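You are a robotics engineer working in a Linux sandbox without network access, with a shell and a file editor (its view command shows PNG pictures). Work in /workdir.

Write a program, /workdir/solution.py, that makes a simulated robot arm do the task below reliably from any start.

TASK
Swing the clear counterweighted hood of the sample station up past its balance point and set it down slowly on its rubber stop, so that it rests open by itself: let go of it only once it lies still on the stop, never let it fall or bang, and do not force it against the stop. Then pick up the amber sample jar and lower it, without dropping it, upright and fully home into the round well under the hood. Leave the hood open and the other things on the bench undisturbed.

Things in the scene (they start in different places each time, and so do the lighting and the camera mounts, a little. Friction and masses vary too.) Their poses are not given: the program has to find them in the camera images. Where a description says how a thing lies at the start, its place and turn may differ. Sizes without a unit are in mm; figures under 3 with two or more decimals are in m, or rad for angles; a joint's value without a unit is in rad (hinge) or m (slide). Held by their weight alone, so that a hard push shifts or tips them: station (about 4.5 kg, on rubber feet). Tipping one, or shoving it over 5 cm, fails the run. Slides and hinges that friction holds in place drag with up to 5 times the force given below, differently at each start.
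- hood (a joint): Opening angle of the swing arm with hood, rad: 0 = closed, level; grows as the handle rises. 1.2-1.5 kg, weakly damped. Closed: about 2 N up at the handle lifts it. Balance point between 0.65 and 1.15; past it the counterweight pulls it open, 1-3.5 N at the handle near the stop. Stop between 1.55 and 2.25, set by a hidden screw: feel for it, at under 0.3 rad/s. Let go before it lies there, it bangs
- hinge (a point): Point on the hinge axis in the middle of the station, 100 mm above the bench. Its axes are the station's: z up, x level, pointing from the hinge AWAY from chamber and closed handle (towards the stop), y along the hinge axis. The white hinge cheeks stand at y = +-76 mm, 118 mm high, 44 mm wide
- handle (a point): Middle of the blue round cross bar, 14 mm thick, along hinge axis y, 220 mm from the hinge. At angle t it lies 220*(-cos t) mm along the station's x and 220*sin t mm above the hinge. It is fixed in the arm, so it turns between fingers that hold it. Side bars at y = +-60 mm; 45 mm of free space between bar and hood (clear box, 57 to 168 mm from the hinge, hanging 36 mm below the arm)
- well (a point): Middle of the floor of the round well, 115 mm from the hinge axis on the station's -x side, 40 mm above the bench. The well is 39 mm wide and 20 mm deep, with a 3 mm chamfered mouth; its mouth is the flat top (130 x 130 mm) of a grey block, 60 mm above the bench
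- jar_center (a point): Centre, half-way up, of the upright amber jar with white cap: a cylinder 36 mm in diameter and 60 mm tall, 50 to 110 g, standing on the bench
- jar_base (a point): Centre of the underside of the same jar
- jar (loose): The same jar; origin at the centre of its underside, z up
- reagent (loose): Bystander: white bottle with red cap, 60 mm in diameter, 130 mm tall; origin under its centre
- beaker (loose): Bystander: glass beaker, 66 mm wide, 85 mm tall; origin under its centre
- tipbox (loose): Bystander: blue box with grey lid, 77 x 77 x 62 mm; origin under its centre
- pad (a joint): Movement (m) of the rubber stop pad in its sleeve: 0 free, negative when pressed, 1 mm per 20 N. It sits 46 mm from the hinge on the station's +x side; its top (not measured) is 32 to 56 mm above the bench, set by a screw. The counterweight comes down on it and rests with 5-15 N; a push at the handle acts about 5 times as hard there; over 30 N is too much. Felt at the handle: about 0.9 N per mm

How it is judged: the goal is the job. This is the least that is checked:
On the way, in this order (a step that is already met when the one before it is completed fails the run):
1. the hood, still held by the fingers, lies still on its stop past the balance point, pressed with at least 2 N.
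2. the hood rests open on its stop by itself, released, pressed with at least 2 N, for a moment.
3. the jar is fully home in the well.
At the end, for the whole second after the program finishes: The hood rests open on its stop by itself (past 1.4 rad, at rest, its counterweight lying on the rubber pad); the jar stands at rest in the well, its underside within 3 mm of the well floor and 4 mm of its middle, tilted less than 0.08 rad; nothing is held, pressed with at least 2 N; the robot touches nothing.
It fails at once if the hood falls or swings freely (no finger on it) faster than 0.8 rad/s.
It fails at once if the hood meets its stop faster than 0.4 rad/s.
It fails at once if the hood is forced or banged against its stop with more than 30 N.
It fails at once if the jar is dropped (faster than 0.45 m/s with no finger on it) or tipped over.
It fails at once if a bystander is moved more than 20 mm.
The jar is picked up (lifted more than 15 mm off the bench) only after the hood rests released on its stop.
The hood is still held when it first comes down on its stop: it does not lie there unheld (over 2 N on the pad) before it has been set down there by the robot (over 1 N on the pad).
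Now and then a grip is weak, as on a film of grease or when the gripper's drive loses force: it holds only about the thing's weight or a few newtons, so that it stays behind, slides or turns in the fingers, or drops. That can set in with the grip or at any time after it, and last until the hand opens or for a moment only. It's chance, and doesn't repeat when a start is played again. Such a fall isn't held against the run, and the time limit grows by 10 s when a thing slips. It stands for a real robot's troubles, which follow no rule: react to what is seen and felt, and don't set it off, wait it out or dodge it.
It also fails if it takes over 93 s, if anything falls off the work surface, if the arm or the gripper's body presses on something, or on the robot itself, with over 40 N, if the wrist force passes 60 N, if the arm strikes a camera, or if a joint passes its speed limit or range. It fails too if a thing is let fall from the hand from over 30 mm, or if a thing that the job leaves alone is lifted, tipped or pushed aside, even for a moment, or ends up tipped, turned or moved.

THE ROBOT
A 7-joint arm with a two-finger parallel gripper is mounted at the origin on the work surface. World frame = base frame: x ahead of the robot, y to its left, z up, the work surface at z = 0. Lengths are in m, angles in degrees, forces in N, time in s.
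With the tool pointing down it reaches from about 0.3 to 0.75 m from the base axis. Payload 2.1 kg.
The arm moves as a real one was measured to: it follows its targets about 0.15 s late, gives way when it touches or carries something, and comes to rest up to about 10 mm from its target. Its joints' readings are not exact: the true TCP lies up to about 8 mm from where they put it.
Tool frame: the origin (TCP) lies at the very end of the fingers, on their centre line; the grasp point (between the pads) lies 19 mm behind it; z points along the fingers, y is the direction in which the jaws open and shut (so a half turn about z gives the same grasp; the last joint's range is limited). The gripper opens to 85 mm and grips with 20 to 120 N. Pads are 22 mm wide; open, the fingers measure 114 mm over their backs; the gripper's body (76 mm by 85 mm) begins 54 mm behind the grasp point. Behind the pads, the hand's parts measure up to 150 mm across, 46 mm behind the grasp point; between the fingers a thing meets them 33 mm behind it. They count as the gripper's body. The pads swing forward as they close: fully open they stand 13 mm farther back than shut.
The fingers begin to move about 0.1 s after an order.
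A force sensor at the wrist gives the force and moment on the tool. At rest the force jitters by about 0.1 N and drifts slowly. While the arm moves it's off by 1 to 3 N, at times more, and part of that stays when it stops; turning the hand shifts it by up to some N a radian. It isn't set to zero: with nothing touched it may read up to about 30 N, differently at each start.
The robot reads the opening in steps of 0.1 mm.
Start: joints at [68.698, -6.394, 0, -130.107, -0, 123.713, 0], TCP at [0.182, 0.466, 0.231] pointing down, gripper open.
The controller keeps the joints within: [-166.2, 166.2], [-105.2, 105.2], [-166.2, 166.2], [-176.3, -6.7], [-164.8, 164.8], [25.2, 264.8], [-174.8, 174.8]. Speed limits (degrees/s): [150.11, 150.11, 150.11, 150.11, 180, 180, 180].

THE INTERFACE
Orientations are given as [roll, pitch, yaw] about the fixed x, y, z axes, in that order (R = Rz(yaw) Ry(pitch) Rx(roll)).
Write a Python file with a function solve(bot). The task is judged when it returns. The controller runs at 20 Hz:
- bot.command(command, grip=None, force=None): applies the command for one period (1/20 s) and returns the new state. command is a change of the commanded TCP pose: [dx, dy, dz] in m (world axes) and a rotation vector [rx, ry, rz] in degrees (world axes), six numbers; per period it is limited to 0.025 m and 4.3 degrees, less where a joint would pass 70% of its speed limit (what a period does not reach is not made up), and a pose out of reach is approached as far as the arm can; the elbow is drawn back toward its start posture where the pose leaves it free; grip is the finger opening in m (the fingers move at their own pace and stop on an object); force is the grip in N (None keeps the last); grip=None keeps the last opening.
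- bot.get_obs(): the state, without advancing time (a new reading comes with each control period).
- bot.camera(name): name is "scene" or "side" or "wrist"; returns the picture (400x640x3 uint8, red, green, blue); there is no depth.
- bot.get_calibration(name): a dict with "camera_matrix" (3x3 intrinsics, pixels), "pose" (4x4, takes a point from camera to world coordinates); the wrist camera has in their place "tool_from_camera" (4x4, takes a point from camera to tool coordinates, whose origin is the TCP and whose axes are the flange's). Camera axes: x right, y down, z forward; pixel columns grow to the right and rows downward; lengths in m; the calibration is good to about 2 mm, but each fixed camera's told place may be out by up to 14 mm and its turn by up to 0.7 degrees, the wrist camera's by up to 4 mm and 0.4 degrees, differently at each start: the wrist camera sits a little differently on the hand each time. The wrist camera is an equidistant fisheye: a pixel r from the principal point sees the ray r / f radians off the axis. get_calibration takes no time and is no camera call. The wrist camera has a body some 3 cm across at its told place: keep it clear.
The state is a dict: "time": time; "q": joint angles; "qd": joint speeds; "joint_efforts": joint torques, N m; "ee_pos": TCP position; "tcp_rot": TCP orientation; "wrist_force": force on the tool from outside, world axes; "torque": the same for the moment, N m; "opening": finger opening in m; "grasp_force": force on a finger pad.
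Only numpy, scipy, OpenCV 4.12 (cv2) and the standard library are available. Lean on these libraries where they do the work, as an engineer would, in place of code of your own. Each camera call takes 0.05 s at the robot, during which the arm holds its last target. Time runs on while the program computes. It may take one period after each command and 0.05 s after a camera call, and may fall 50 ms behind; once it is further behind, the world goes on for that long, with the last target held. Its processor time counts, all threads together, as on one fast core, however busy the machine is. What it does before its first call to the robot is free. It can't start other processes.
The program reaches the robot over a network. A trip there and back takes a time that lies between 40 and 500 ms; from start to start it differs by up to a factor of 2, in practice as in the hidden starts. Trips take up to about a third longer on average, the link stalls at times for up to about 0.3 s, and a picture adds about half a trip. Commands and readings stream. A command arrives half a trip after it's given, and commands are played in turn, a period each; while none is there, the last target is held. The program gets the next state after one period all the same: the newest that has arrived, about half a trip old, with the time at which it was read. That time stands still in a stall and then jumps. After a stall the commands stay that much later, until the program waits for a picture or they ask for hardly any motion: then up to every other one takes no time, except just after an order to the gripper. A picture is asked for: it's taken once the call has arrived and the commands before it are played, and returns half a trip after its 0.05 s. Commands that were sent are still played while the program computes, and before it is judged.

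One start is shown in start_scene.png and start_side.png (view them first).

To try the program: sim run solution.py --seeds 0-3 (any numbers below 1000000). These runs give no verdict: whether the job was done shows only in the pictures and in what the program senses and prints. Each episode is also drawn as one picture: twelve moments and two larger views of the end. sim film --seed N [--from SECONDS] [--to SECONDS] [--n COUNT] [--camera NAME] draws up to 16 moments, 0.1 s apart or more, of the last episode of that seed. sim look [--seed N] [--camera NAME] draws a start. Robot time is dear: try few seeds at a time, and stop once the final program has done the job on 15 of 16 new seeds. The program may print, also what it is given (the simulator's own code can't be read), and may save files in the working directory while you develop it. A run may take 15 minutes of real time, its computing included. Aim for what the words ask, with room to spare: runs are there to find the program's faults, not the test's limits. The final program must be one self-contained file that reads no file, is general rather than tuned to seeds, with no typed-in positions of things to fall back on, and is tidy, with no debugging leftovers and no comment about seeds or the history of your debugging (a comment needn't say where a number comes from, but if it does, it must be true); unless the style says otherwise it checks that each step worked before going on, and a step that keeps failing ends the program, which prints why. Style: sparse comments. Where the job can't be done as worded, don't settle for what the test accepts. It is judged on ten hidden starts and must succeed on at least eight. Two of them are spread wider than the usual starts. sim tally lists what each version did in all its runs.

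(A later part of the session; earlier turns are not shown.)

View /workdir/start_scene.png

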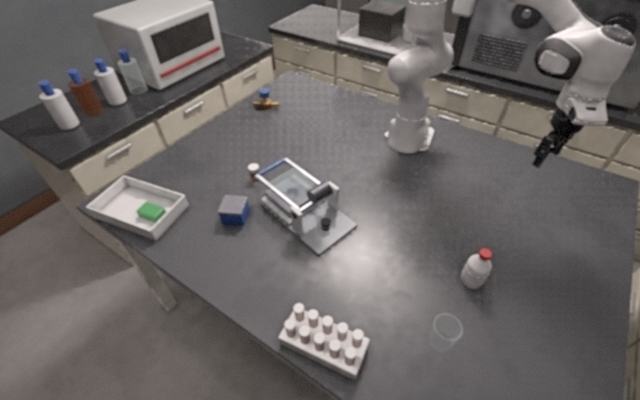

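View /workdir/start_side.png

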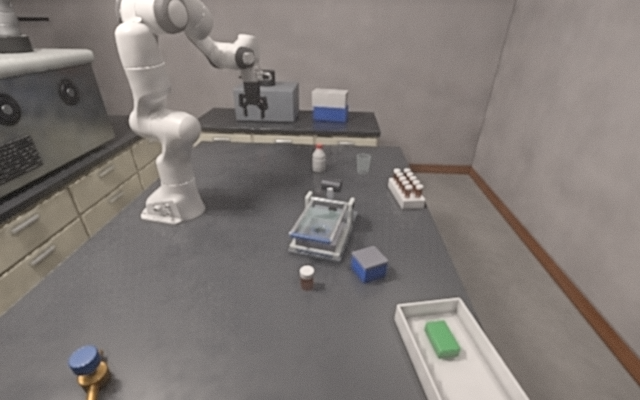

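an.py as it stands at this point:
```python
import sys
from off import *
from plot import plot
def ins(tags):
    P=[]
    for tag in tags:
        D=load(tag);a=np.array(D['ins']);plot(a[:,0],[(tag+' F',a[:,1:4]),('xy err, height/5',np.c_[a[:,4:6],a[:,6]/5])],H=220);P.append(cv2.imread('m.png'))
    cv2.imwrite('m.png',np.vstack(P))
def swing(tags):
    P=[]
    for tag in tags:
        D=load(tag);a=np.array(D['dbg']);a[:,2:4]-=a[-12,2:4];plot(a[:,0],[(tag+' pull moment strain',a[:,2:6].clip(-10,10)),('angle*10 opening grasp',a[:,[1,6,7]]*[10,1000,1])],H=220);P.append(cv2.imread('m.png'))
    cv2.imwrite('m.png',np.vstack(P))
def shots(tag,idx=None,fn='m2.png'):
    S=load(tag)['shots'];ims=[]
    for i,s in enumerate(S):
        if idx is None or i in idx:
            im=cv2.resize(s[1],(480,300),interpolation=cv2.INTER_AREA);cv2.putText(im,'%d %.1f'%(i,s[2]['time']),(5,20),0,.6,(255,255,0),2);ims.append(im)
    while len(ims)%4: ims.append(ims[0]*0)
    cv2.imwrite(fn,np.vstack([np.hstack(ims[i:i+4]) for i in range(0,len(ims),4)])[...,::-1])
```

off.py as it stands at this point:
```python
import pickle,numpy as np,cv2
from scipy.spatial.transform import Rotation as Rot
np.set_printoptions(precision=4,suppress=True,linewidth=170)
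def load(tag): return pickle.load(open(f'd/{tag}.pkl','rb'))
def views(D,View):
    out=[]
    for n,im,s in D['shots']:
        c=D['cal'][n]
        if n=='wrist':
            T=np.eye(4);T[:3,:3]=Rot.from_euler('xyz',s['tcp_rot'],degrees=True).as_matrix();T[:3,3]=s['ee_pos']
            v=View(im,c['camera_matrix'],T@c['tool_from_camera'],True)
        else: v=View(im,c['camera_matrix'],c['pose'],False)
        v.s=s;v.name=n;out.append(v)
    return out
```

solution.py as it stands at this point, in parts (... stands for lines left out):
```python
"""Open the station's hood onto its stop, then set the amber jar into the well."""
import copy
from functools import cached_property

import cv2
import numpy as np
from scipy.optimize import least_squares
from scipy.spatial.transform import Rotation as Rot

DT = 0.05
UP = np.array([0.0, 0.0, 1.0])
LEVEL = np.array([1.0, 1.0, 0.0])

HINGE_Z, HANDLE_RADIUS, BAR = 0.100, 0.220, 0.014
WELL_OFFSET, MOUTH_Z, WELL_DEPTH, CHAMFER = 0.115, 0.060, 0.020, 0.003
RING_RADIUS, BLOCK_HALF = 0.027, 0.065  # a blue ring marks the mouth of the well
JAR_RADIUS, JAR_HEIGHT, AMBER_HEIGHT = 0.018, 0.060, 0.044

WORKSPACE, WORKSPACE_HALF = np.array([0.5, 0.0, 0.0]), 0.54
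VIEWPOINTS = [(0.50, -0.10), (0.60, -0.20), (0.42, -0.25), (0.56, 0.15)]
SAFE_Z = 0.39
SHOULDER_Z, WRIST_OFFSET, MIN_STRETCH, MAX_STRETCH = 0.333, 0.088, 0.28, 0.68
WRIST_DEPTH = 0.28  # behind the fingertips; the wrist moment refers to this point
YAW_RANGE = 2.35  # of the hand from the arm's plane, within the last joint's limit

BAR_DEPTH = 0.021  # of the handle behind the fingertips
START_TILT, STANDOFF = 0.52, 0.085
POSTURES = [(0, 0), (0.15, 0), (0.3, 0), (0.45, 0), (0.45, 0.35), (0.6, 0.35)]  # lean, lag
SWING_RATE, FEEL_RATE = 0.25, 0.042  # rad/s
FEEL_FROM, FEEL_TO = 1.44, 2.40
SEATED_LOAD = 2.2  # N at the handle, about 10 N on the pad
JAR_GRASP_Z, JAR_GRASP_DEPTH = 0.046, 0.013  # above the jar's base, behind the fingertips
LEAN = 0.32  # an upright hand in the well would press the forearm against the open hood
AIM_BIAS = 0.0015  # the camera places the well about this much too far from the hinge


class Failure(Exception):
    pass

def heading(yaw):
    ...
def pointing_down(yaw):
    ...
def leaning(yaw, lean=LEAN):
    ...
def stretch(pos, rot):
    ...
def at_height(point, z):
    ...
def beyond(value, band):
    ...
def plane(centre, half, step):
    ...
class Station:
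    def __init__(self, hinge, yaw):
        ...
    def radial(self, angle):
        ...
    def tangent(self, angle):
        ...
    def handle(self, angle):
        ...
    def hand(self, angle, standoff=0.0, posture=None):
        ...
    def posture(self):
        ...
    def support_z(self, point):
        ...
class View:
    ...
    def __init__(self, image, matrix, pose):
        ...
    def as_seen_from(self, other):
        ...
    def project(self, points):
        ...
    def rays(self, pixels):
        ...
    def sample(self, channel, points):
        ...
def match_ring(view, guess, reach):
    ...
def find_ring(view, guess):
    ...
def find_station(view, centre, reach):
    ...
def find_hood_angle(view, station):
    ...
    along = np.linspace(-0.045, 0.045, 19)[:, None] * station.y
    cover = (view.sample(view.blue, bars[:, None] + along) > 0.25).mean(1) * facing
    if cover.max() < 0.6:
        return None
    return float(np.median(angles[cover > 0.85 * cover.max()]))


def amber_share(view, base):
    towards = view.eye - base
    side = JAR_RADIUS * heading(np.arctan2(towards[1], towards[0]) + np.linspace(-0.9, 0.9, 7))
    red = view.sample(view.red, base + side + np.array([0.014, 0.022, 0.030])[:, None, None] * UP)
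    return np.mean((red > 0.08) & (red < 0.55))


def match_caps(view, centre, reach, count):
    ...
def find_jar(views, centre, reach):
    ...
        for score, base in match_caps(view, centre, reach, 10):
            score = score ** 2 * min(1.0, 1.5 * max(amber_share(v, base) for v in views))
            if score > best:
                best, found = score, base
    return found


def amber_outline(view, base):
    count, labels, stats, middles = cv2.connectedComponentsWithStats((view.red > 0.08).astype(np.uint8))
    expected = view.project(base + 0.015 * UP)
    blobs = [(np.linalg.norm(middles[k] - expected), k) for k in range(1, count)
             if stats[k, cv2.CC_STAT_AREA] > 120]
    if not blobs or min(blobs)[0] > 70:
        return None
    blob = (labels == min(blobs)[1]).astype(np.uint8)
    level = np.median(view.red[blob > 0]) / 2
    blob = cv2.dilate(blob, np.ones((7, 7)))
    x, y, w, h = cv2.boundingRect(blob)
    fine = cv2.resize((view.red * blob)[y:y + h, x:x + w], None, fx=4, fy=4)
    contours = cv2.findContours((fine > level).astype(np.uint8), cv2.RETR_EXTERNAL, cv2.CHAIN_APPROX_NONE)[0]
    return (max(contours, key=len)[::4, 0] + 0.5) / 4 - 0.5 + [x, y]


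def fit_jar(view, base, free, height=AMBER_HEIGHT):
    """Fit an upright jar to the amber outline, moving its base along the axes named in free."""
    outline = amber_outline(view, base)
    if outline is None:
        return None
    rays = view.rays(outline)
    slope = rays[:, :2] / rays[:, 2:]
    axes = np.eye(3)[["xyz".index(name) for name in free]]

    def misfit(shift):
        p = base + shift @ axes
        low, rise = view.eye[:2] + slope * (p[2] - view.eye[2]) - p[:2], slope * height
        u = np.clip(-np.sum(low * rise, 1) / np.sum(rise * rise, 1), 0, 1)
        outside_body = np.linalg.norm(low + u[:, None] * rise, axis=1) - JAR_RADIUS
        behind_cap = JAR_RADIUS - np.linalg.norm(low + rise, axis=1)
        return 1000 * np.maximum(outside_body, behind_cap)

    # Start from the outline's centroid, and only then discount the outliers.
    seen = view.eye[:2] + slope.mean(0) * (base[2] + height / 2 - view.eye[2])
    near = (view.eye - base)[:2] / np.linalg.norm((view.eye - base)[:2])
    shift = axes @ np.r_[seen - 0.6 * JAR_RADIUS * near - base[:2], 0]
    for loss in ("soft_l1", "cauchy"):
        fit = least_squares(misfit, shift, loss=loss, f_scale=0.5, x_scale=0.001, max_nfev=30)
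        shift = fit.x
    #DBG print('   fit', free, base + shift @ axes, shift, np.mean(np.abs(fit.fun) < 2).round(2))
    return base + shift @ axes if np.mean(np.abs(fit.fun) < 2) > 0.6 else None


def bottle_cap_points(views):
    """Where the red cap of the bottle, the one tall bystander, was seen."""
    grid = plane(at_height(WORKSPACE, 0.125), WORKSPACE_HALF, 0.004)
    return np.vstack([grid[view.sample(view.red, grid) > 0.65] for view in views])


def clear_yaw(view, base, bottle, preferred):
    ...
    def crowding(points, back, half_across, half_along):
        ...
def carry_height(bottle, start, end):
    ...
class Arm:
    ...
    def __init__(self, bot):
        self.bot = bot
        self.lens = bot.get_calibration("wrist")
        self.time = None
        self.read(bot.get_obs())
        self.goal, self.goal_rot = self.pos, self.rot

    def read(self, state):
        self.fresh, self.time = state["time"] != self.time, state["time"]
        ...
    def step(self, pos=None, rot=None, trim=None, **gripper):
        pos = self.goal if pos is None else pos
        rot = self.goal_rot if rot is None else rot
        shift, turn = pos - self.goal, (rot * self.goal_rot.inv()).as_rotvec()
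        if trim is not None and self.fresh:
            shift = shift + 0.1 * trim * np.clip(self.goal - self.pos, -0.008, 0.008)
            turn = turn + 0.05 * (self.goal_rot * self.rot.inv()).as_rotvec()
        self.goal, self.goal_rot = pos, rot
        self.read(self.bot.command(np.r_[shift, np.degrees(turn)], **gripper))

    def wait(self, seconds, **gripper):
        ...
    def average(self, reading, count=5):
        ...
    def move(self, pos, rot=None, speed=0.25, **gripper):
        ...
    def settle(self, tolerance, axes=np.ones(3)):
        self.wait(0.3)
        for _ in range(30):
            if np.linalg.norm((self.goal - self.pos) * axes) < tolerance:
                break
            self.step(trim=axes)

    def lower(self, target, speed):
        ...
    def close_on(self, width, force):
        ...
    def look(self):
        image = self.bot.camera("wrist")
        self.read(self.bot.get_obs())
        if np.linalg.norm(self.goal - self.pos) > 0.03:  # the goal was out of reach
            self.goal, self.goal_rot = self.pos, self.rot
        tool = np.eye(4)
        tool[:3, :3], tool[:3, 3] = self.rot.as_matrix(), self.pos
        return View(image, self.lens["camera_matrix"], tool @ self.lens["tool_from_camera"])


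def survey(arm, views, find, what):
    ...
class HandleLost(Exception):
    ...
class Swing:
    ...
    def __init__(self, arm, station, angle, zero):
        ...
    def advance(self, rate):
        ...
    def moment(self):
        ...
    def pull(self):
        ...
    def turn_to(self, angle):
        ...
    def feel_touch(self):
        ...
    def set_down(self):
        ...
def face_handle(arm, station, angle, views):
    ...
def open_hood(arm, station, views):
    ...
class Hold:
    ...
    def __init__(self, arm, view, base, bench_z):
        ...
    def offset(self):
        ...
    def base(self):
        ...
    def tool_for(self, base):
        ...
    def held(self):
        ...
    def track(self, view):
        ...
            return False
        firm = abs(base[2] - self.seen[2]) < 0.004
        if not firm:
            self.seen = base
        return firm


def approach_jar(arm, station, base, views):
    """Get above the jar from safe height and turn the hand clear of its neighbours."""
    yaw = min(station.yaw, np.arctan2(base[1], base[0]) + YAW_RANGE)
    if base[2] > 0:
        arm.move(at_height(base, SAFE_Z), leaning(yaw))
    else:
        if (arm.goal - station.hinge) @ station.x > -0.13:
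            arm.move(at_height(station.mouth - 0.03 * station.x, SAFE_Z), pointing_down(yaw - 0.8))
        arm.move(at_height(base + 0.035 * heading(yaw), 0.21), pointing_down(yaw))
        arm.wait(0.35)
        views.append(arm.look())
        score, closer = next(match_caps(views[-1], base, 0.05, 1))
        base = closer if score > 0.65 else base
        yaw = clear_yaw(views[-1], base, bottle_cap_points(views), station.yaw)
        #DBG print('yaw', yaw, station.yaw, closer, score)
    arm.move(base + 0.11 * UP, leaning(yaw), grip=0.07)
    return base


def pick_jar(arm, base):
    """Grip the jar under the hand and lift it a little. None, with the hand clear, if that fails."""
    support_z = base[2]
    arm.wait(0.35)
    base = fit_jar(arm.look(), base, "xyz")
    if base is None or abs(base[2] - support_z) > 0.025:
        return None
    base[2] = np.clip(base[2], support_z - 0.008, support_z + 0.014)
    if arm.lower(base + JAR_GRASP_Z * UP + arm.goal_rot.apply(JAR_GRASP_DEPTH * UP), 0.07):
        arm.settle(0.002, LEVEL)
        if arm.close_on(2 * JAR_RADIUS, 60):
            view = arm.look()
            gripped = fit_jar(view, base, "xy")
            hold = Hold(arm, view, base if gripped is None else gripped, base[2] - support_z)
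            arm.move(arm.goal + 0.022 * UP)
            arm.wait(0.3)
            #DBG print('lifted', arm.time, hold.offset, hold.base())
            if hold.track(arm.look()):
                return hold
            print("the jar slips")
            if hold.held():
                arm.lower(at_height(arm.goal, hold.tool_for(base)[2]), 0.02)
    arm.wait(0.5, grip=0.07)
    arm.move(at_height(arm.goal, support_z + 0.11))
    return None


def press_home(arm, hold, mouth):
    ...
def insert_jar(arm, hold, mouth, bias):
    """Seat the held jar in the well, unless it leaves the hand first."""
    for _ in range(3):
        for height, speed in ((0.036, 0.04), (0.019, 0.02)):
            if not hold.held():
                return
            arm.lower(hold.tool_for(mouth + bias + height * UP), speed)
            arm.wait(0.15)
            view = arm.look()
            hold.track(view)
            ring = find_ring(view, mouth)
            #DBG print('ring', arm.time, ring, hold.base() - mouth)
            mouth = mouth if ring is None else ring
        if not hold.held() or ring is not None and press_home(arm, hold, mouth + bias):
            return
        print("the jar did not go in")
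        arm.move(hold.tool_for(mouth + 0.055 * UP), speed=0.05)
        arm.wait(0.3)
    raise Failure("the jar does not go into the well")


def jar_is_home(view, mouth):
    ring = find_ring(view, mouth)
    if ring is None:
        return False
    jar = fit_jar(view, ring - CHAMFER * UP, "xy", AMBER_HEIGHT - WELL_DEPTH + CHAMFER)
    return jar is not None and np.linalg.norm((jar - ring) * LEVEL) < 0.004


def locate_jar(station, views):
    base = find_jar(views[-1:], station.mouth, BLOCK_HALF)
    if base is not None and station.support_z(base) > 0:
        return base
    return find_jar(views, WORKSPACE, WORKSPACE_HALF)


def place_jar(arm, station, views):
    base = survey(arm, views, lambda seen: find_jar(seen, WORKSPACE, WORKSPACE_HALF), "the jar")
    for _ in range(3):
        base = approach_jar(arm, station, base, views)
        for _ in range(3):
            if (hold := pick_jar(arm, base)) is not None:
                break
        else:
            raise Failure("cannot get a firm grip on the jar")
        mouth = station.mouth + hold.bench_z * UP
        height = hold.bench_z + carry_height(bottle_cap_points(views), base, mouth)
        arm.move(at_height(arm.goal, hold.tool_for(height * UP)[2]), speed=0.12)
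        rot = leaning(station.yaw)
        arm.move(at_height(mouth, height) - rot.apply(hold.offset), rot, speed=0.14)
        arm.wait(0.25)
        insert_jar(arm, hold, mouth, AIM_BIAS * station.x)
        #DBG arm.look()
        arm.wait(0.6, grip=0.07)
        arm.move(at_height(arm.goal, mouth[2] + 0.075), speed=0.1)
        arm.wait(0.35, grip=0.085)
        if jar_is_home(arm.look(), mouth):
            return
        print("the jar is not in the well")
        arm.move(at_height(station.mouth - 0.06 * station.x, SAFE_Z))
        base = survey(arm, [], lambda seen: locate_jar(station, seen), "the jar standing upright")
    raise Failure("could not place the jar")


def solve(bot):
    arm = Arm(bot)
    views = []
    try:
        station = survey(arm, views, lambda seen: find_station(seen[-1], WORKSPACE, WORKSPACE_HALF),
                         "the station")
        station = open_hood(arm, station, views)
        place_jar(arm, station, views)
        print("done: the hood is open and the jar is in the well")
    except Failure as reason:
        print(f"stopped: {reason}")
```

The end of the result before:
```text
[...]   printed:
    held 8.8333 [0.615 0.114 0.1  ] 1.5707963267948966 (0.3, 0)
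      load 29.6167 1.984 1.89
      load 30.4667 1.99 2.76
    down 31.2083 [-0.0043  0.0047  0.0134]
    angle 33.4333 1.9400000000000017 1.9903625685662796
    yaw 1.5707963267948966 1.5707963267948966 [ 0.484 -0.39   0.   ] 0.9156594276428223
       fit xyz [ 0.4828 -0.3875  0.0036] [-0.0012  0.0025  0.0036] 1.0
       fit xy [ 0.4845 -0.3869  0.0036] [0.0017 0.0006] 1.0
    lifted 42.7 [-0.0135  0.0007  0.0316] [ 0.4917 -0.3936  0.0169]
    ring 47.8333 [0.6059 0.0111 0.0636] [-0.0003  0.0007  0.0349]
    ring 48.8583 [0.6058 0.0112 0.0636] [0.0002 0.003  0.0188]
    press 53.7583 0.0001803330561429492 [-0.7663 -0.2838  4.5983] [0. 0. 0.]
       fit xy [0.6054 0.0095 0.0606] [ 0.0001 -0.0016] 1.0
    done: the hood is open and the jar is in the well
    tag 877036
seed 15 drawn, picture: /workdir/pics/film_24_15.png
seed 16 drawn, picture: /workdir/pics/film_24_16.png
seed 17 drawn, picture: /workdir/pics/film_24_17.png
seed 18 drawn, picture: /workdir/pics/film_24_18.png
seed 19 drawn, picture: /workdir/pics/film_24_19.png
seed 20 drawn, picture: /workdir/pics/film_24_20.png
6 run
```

```bash
cd /workdir; python3 -c "
from an import *
shots('782038');swing(['519058','547065','560671']);import os;os.rename('m.png','m3.png');ins(['161912','519058']);shots('161912',range(0,16),'m4.png')"
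```

View /workdir/m2.png

View /workdir/m3.png

View /workdir/m4.png

View /workdir/m.png

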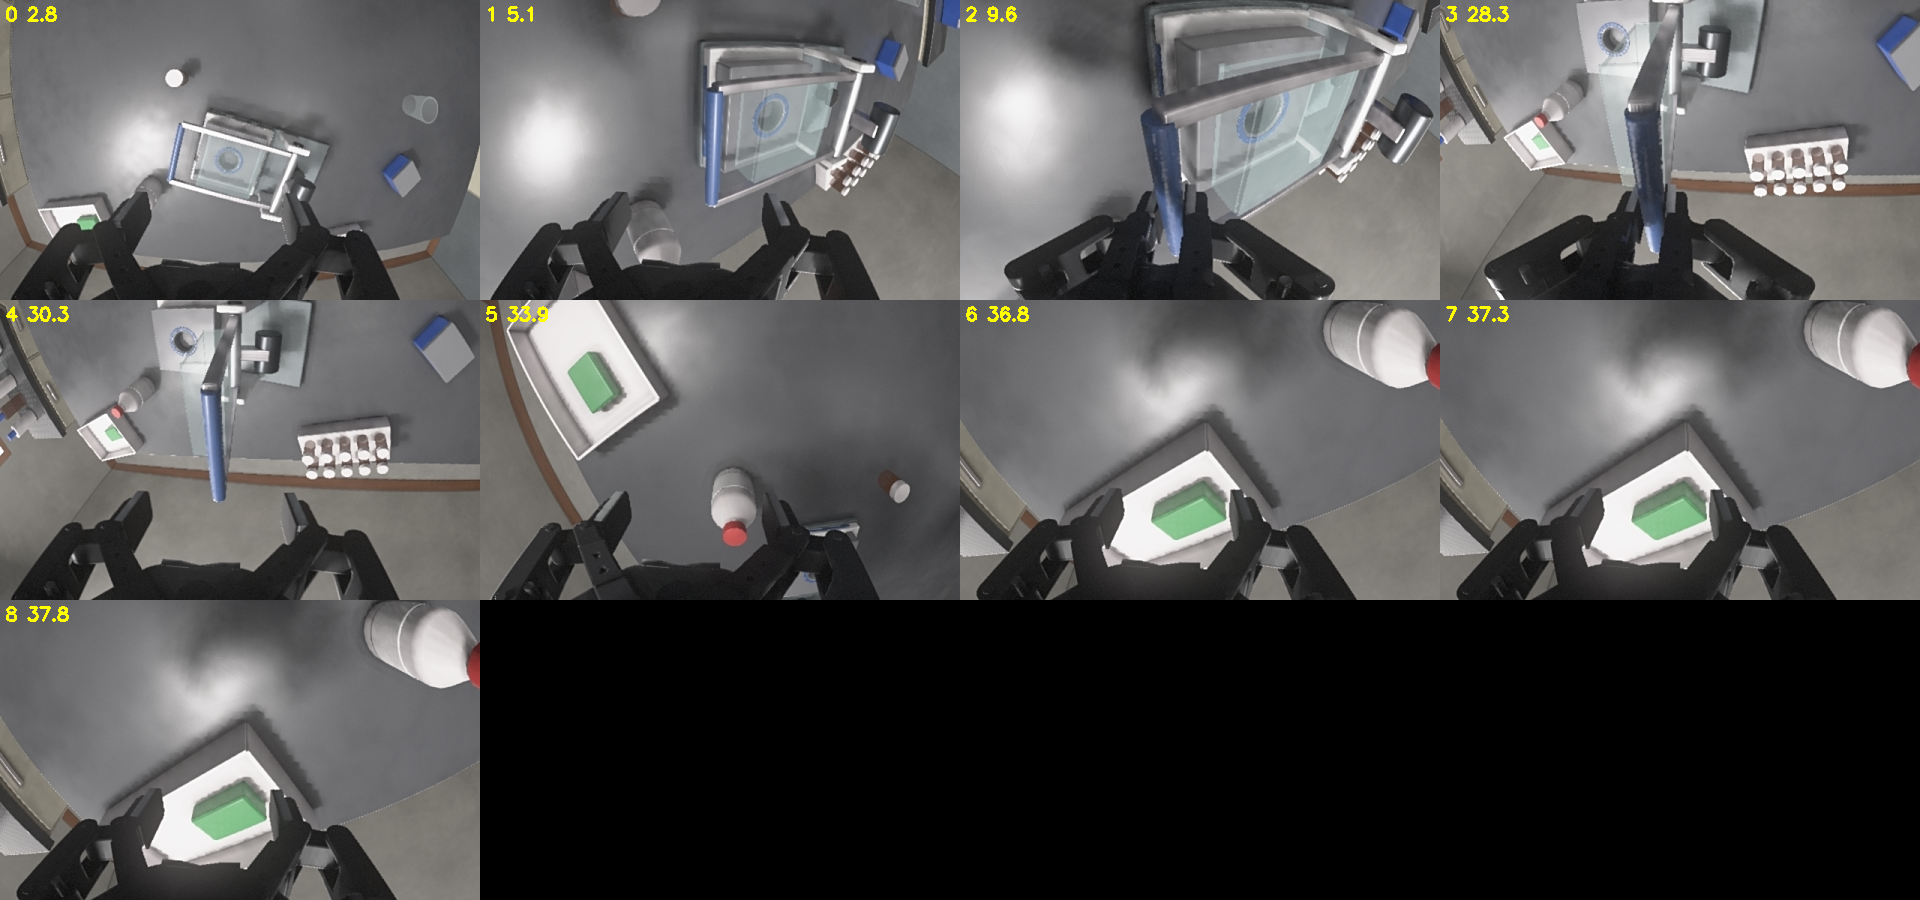

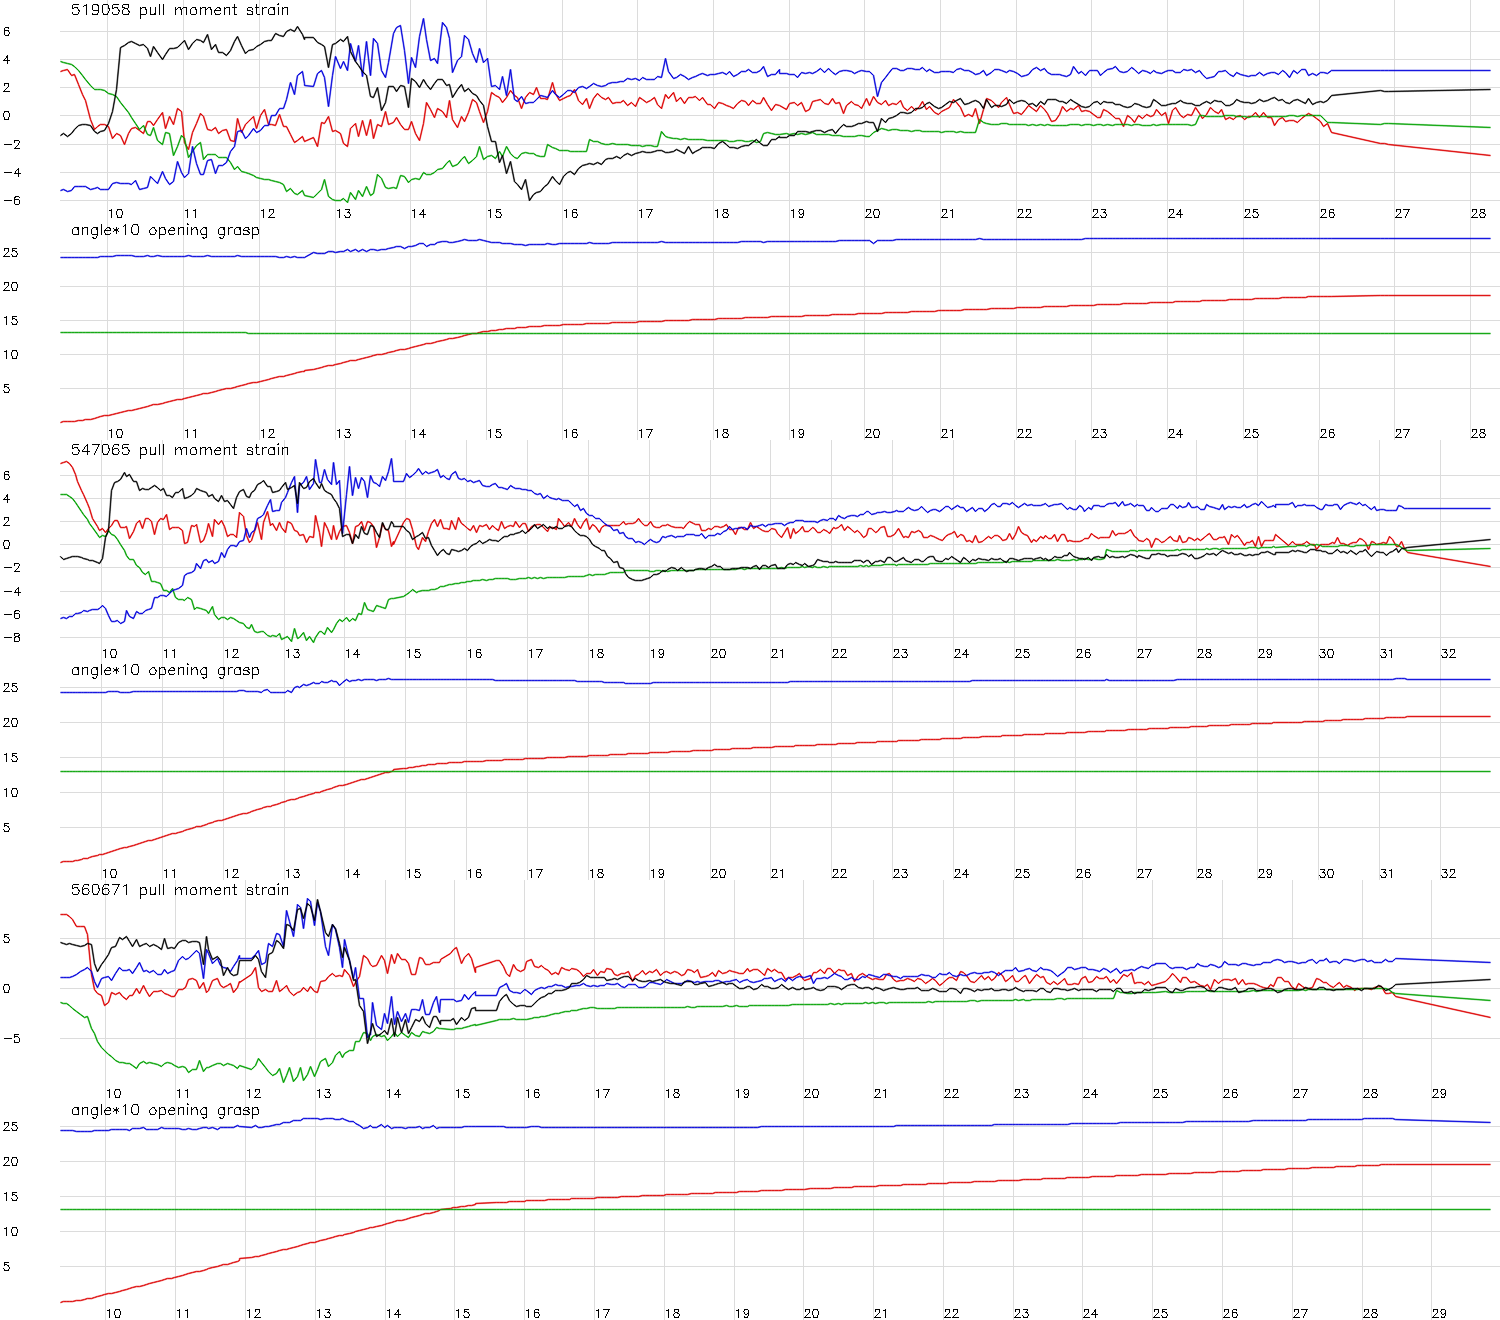

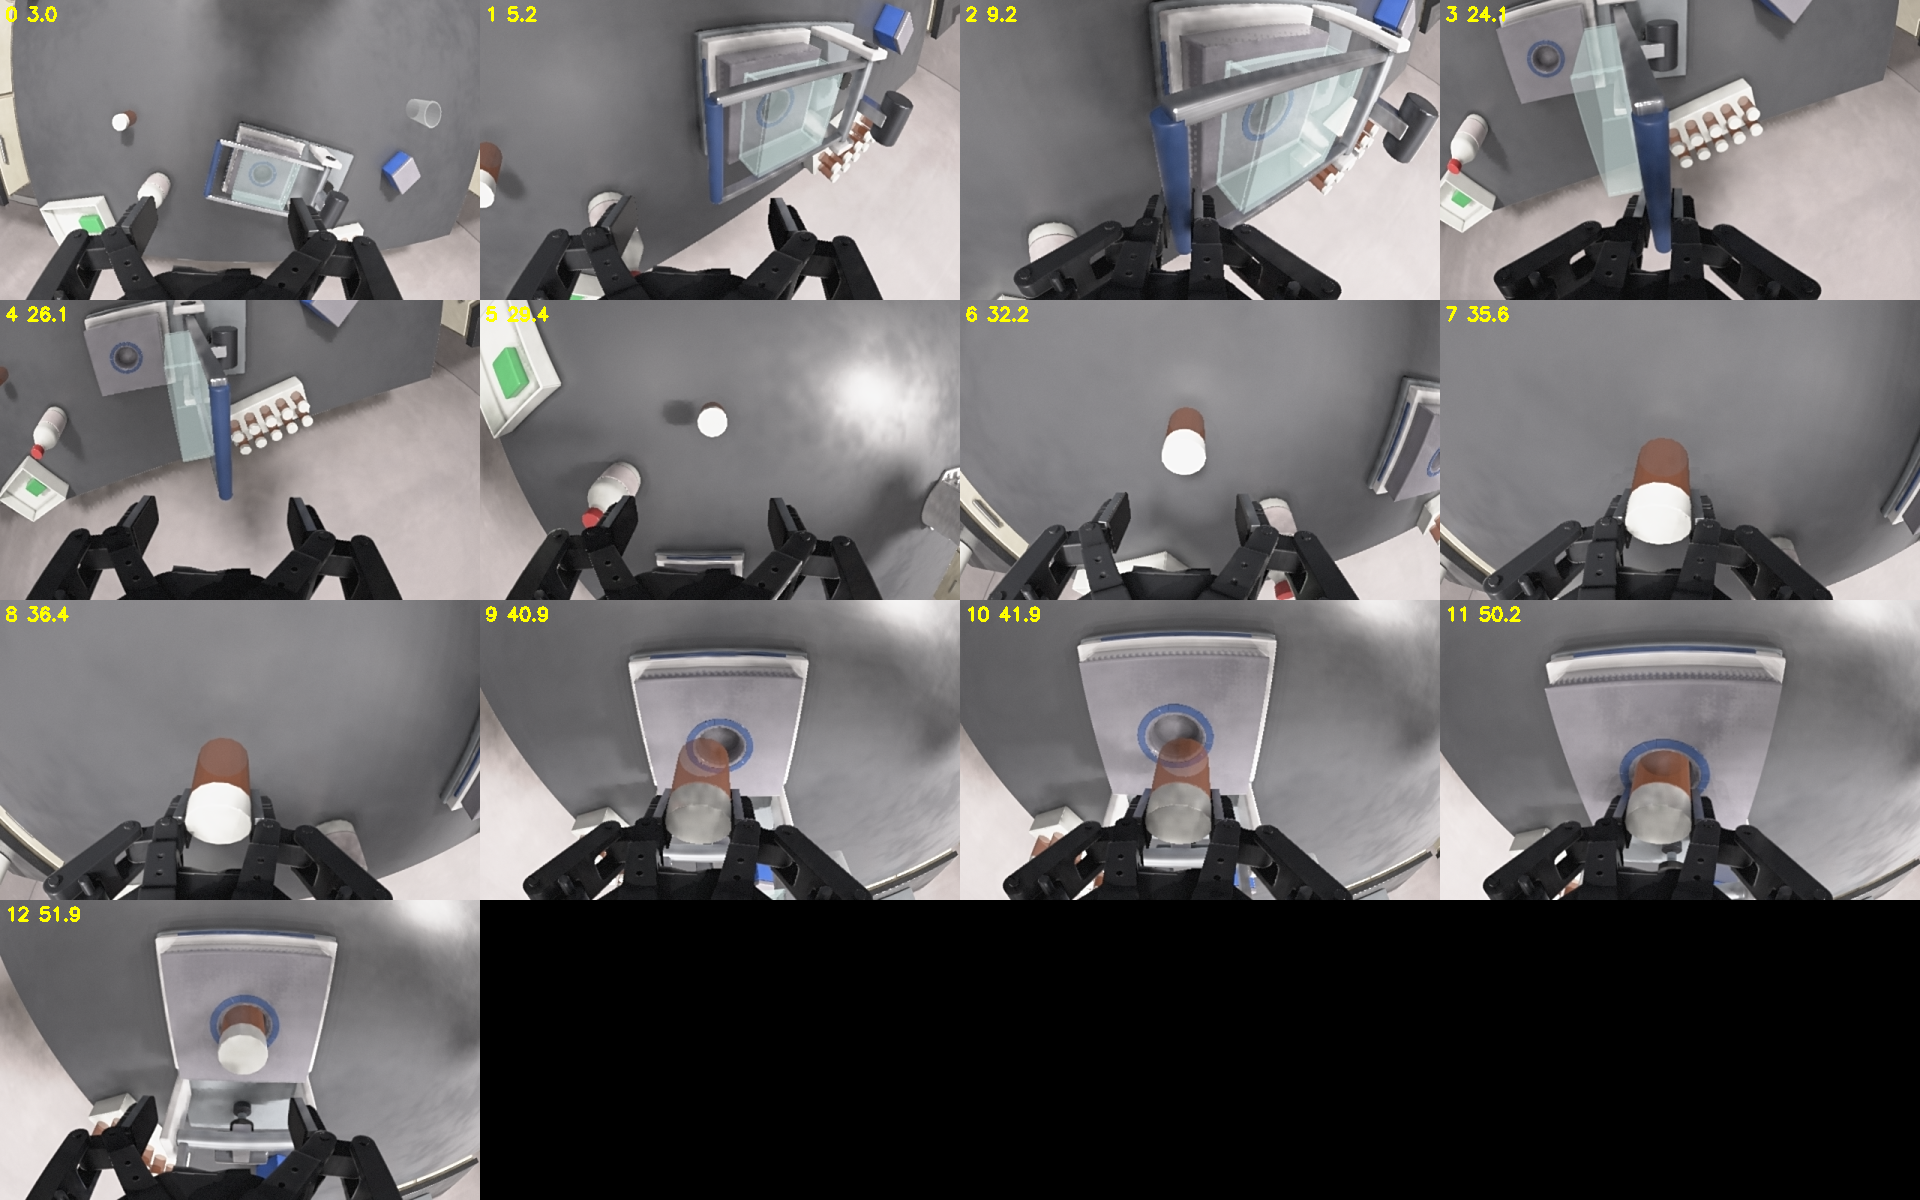

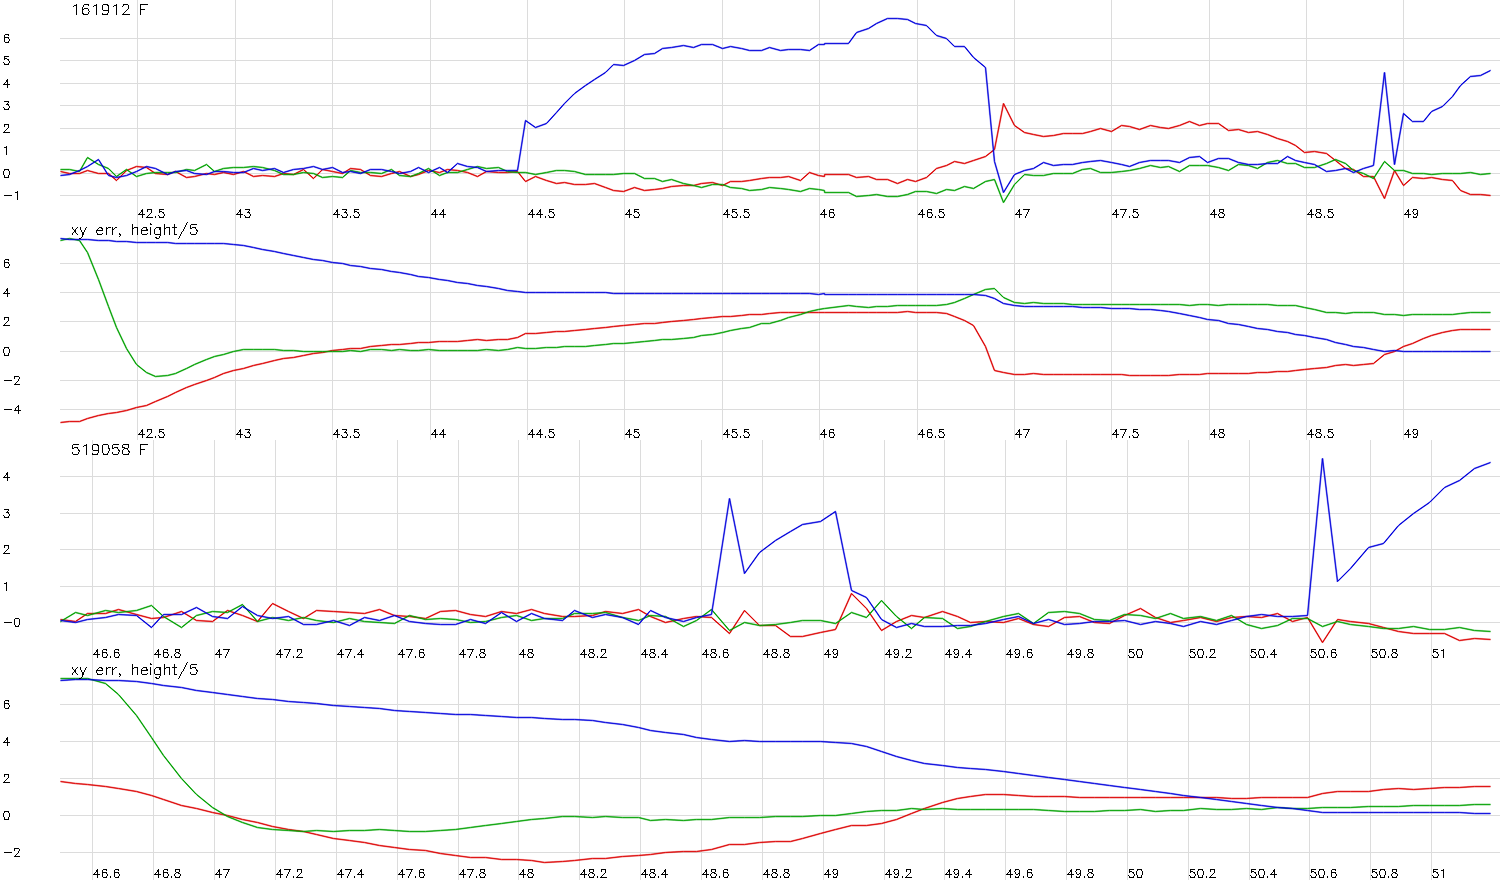

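```bash
cd /workdir; python3 - <<'E'
s=open('solution.py').read()
def rep(a,b):
    global s
    assert s.count(a)==1,a
    s=s.replace(a,b)
a=s.index('def amber_share(');b=s.index('def amber_outline')
s=s[:a]+'''def amber_evidence(view, base):
    """From 0 to 1, how well amber shows under a cap; middling from straight above, where none can."""
    towards = view.eye - base
    if np.hypot(*towards[:2]) < 0.2 * towards[2]:
        return 0.7
    side = JAR_RADIUS * heading(np.arctan2(towards[1], towards[0]) + np.linspace(-0.9, 0.9, 7))
    red = view.sample(view.red, base + side + np.array([0.012, 0.020, 0.028])[:, None, None] * UP)
    return min(1.0, 1.5 * np.mean(red > AMBER_RED)) if red.max() < CAP_RED else 0.0


def find_jar(views, centre, reach, least=0.4, ruled_out=()):
    """Rough base of a jar that stands at the height of centre: a white disc with amber under it."""
    step, half = 0.002, 14
    grid = plane(centre + JAR_HEIGHT * UP, reach + half * step, step)
    disc = np.linalg.norm(plane(np.zeros(3), half * step, step), axis=2) < JAR_RADIUS
    best, found = least, None
    for view in views:
        scores = cv2.matchTemplate(view.sample(view.grey, grid), disc.astype(np.float32), cv2.TM_CCOEFF_NORMED)
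        for _ in range(12):
            _, score, _, (col, row) = cv2.minMaxLoc(scores)
            cv2.circle(scores, (col, row), half, 0, -1)
            base = at_height(grid[row + half, col + half], centre[2])
            if np.linalg.norm(base) > 0.8 or any(np.linalg.norm(base - p) < 0.04 for p in ruled_out):
                continue
            score = score ** 2 * amber_evidence(view, base)
            #DBG if score > 0.15: print('   cand', base, round(score, 2))
            if score > best:
                best, found = score, base
    return found


'''+s[b:]
rep("(view.red > 0.08)","(view.red > AMBER_RED)")
rep("grid) > 0.65]","grid) > CAP_RED]")
rep("\nWORKSPACE, W","AMBER_RED, CAP_RED = 0.08, 0.62  # least redness of the jar's glass and of the bottle's cap\n\nWORKSPACE, W")
a=s.index('def approach_jar(');b=s.index('def pick_jar')
s=s[:a]+'''def approach_jar(arm, station, views):
    """Find the jar, confirm it from closer by, and hover over it turned clear of its neighbours."""
    ruled_out = []

    def locate(seen):
        base = find_jar(seen[-1:], station.mouth, BLOCK_HALF, ruled_out=ruled_out)
        if base is not None and station.support_z(base) > 0:
            return base
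        return find_jar(seen, WORKSPACE, WORKSPACE_HALF, ruled_out=ruled_out)

    for _ in range(4):
        guess = survey(arm, views, locate, "the jar standing upright")
        yaw = min(station.yaw, np.arctan2(guess[1], guess[0]) + YAW_RANGE)
        if guess[2] > 0:
            arm.move(at_height(guess, SAFE_Z), leaning(yaw))
            arm.move(guess + HOVER * UP, grip=JAR_OPENING)
            return guess
        if (arm.goal - station.hinge) @ station.x > -0.13:
            arm.move(at_height(station.mouth - 0.03 * station.x, SAFE_Z), pointing_down(yaw - 0.8))
        arm.move(at_height(guess, 0.23), pointing_down(yaw))
        arm.wait(0.35)
        views.append(arm.look())
        base = find_jar(views[-1:], guess, 0.05, least=0.25)
        if base is not None:
            yaw = clear_yaw(views[-1], base, bottle_cap_points(views), station.yaw)
            #DBG print('yaw', yaw, station.yaw, base)
            arm.move(base + HOVER * UP, leaning(yaw), grip=JAR_OPENING)
            return base
        ruled_out.append(guess)
        arm.move(at_height(arm.goal, SAFE_Z))
    raise Failure("cannot find the jar")


'''+s[b:]
s=s.replace("grip=0.07)","grip=JAR_OPENING)")
rep("support_z + 0.11))","support_z + HOVER))")
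rep("LEAN = 0.32","JAR_OPENING, HOVER = 0.07, 0.11\nLEAN = 0.32")
a=s.index('def locate_jar(');b=s.index('def place_jar')
s=s[:a]+s[b:]
rep('''    base = survey(arm, views, lambda seen: find_jar(seen, WORKSPACE, WORKSPACE_HALF), "the jar")
''','')
rep("approach_jar(arm, station, base, views)\n        for","approach_jar(arm, station, views)\n        for")
rep('''        base = survey(arm, [], lambda seen: locate_jar(station, seen), "the jar standing upright")
''','''        views = []
''')
# delayed goal for trimming
rep("import copy\n","import copy\nfrom collections import deque\n")
rep('''        self.goal, self.goal_rot = self.pos, self.rot

    def read''','''        self.goal, self.goal_rot = self.pos, self.rot
        self.trail = deque([self.goal], maxlen=6)  # the oldest is where the lagging arm is due

    def read''')
rep("np.clip(self.goal - self.pos, -0.008, 0.008)","np.clip(self.trail[0] - self.pos, -0.008, 0.008)")
rep('''        self.goal, self.goal_rot = pos, rot
''','''        self.goal, self.goal_rot = pos, rot
        self.trail.append(pos)
''')
rep('''            arm.wait(0.15)
            view = arm.look()
''','''            arm.settle(0.003, LEVEL)
            view = arm.look()
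''')
rep('''        self.wait(0.3)
        for _ in range(30):
            if np.linalg.norm((self.goal - self.pos) * axes) < tolerance:
                break
            self.step(trim=axes)
''','''        self.wait(0.2)
        for _ in range(30):
            before = self.pos
            self.step(trim=axes)
            still = self.fresh and np.linalg.norm(self.pos - before) < 0.0004
            if still and np.linalg.norm((self.goal - self.pos) * axes) < tolerance:
                break
''')
rep("def fit_jar(view, base, free, height=AMBER_HEIGHT):","def fit_jar(view, base, free, height=AMBER_HEIGHT, least=0.6):")
rep("< 2) > 0.6 else","< 2) > least else")
rep("AMBER_HEIGHT - WELL_DEPTH + CHAMFER)","AMBER_HEIGHT - WELL_DEPTH + CHAMFER, least=0.4)")
rep("LEVEL) < 0.004\n","LEVEL) < 0.005\n")
open('solution.py','w').write(s)
E
cat > t10.py <<'E'
from off import *
import glob
src=open('solution.py').read().replace('#DBG if score','if score');ns={};exec(src,ns)
mk=lambda a,b,c,d:ns['View'](a,b,c)
for f in sorted(glob.glob('d/[0-9]*.pkl')):
    D=pickle.load(open(f,'rb'));V=[v for v in views(D,mk) if v.name=='wrist']
    if len(V)<5: continue
    print(f);ns['find_jar']([V[0],V[4]],ns['WORKSPACE'],.54)
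r=[]
for tag,m in(('161912',[.63,-.028,.0575]),('642966',[.5145,-.0697,.06]),('356478',[.601,-.0575,.0591])):
    D=load(tag);v=views(D,mk)[-1];o=ns['amber_outline'](v,np.array(m));im=cv2.resize(D['shots'][-1][1][100:260,240:400],None,fx=4,fy=4,interpolation=cv2.INTER_CUBIC)
    for p in o: cv2.circle(im,(int((p[0]-239.5)*4),int((p[1]-99.5)*4)),1,(0,255,0))
    r.append(im);print(v.red.max())
cv2.imwrite('m.png',np.hstack(r)[...,::-1])
E
python3 t10.py
```

View /workdir/m.png

```text
d/062830.pkl
   cand [ 0.53  -0.344  0.   ] 0.84
   cand [ 0.534 -0.352  0.   ] 0.67
d/117085.pkl
   cand [ 0.544 -0.444  0.   ] 0.63
   cand [ 0.542 -0.446  0.   ] 0.65
d/157032.pkl
   cand [ 0.428 -0.208  0.   ] 0.59
   cand [ 0.428 -0.21   0.   ] 0.63
d/161912.pkl
   cand [ 0.518 -0.362  0.   ] 0.66
d/179840.pkl
   cand [ 0.45 -0.33  0.  ] 0.82
   cand [ 0.45  -0.328  0.   ] 0.84
d/206562.pkl
   cand [ 0.498 -0.354  0.   ] 0.69
   cand [ 0.494 -0.358  0.   ] 0.65
d/356478.pkl
   cand [ 0.466 -0.236  0.   ] 0.78
   cand [ 0.462 -0.238  0.   ] 0.81
d/380830.pkl
   cand [ 0.494 -0.402  0.   ] 0.67
   cand [ 0.486 -0.404  0.   ] 0.62
   cand [0.606 0.282 0.   ] 0.23
d/477450.pkl
   cand [ 0.418 -0.268  0.   ] 0.79
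   cand [ 0.424 -0.268  0.   ] 0.65
d/499511.pkl
   cand [ 0.378 -0.224  0.   ] 0.74
   cand [ 0.378 -0.224  0.   ] 0.57
   cand [0.488 0.196 0.   ] 0.28
d/519058.pkl
   cand [ 0.522 -0.4    0.   ] 0.76
d/547065.pkl
   cand [ 0.528 -0.45   0.   ] 0.66
   cand [ 0.53  -0.438  0.   ] 0.73
d/560671.pkl
   cand [ 0.51  -0.292  0.   ] 0.4
   cand [ 0.508 -0.284  0.   ] 0.77
d/642966.pkl
   cand [ 0.482 -0.352  0.   ] 0.86
   cand [ 0.444 -0.036  0.   ] 0.2
   cand [ 0.46  -0.144  0.   ] 0.19
   cand [ 0.482 -0.354  0.   ] 0.85
   cand [0.426 0.08  0.   ] 0.2
d/709180.pkl
   cand [ 0.568 -0.41   0.   ] 0.68
   cand [ 0.568 -0.42   0.   ] 0.59
d/782038.pkl
d/852015.pkl
   cand [ 0.538 -0.254  0.   ] 0.71
   cand [ 0.45  -0.036  0.   ] 0.2
   cand [ 0.54  -0.262  0.   ] 0.58
d/866939.pkl
   cand [ 0.492 -0.412  0.   ] 0.65
   cand [ 0.494 -0.414  0.   ] 0.76
d/877036.pkl
   cand [ 0.484 -0.404  0.   ] 0.79
   cand [ 0.486 -0.398  0.   ] 0.78
d/885506.pkl
   cand [ 0.548 -0.238  0.   ] 0.37
   cand [ 0.546 -0.238  0.   ] 0.74
0.39636385
0.41261804
0.30369452
```

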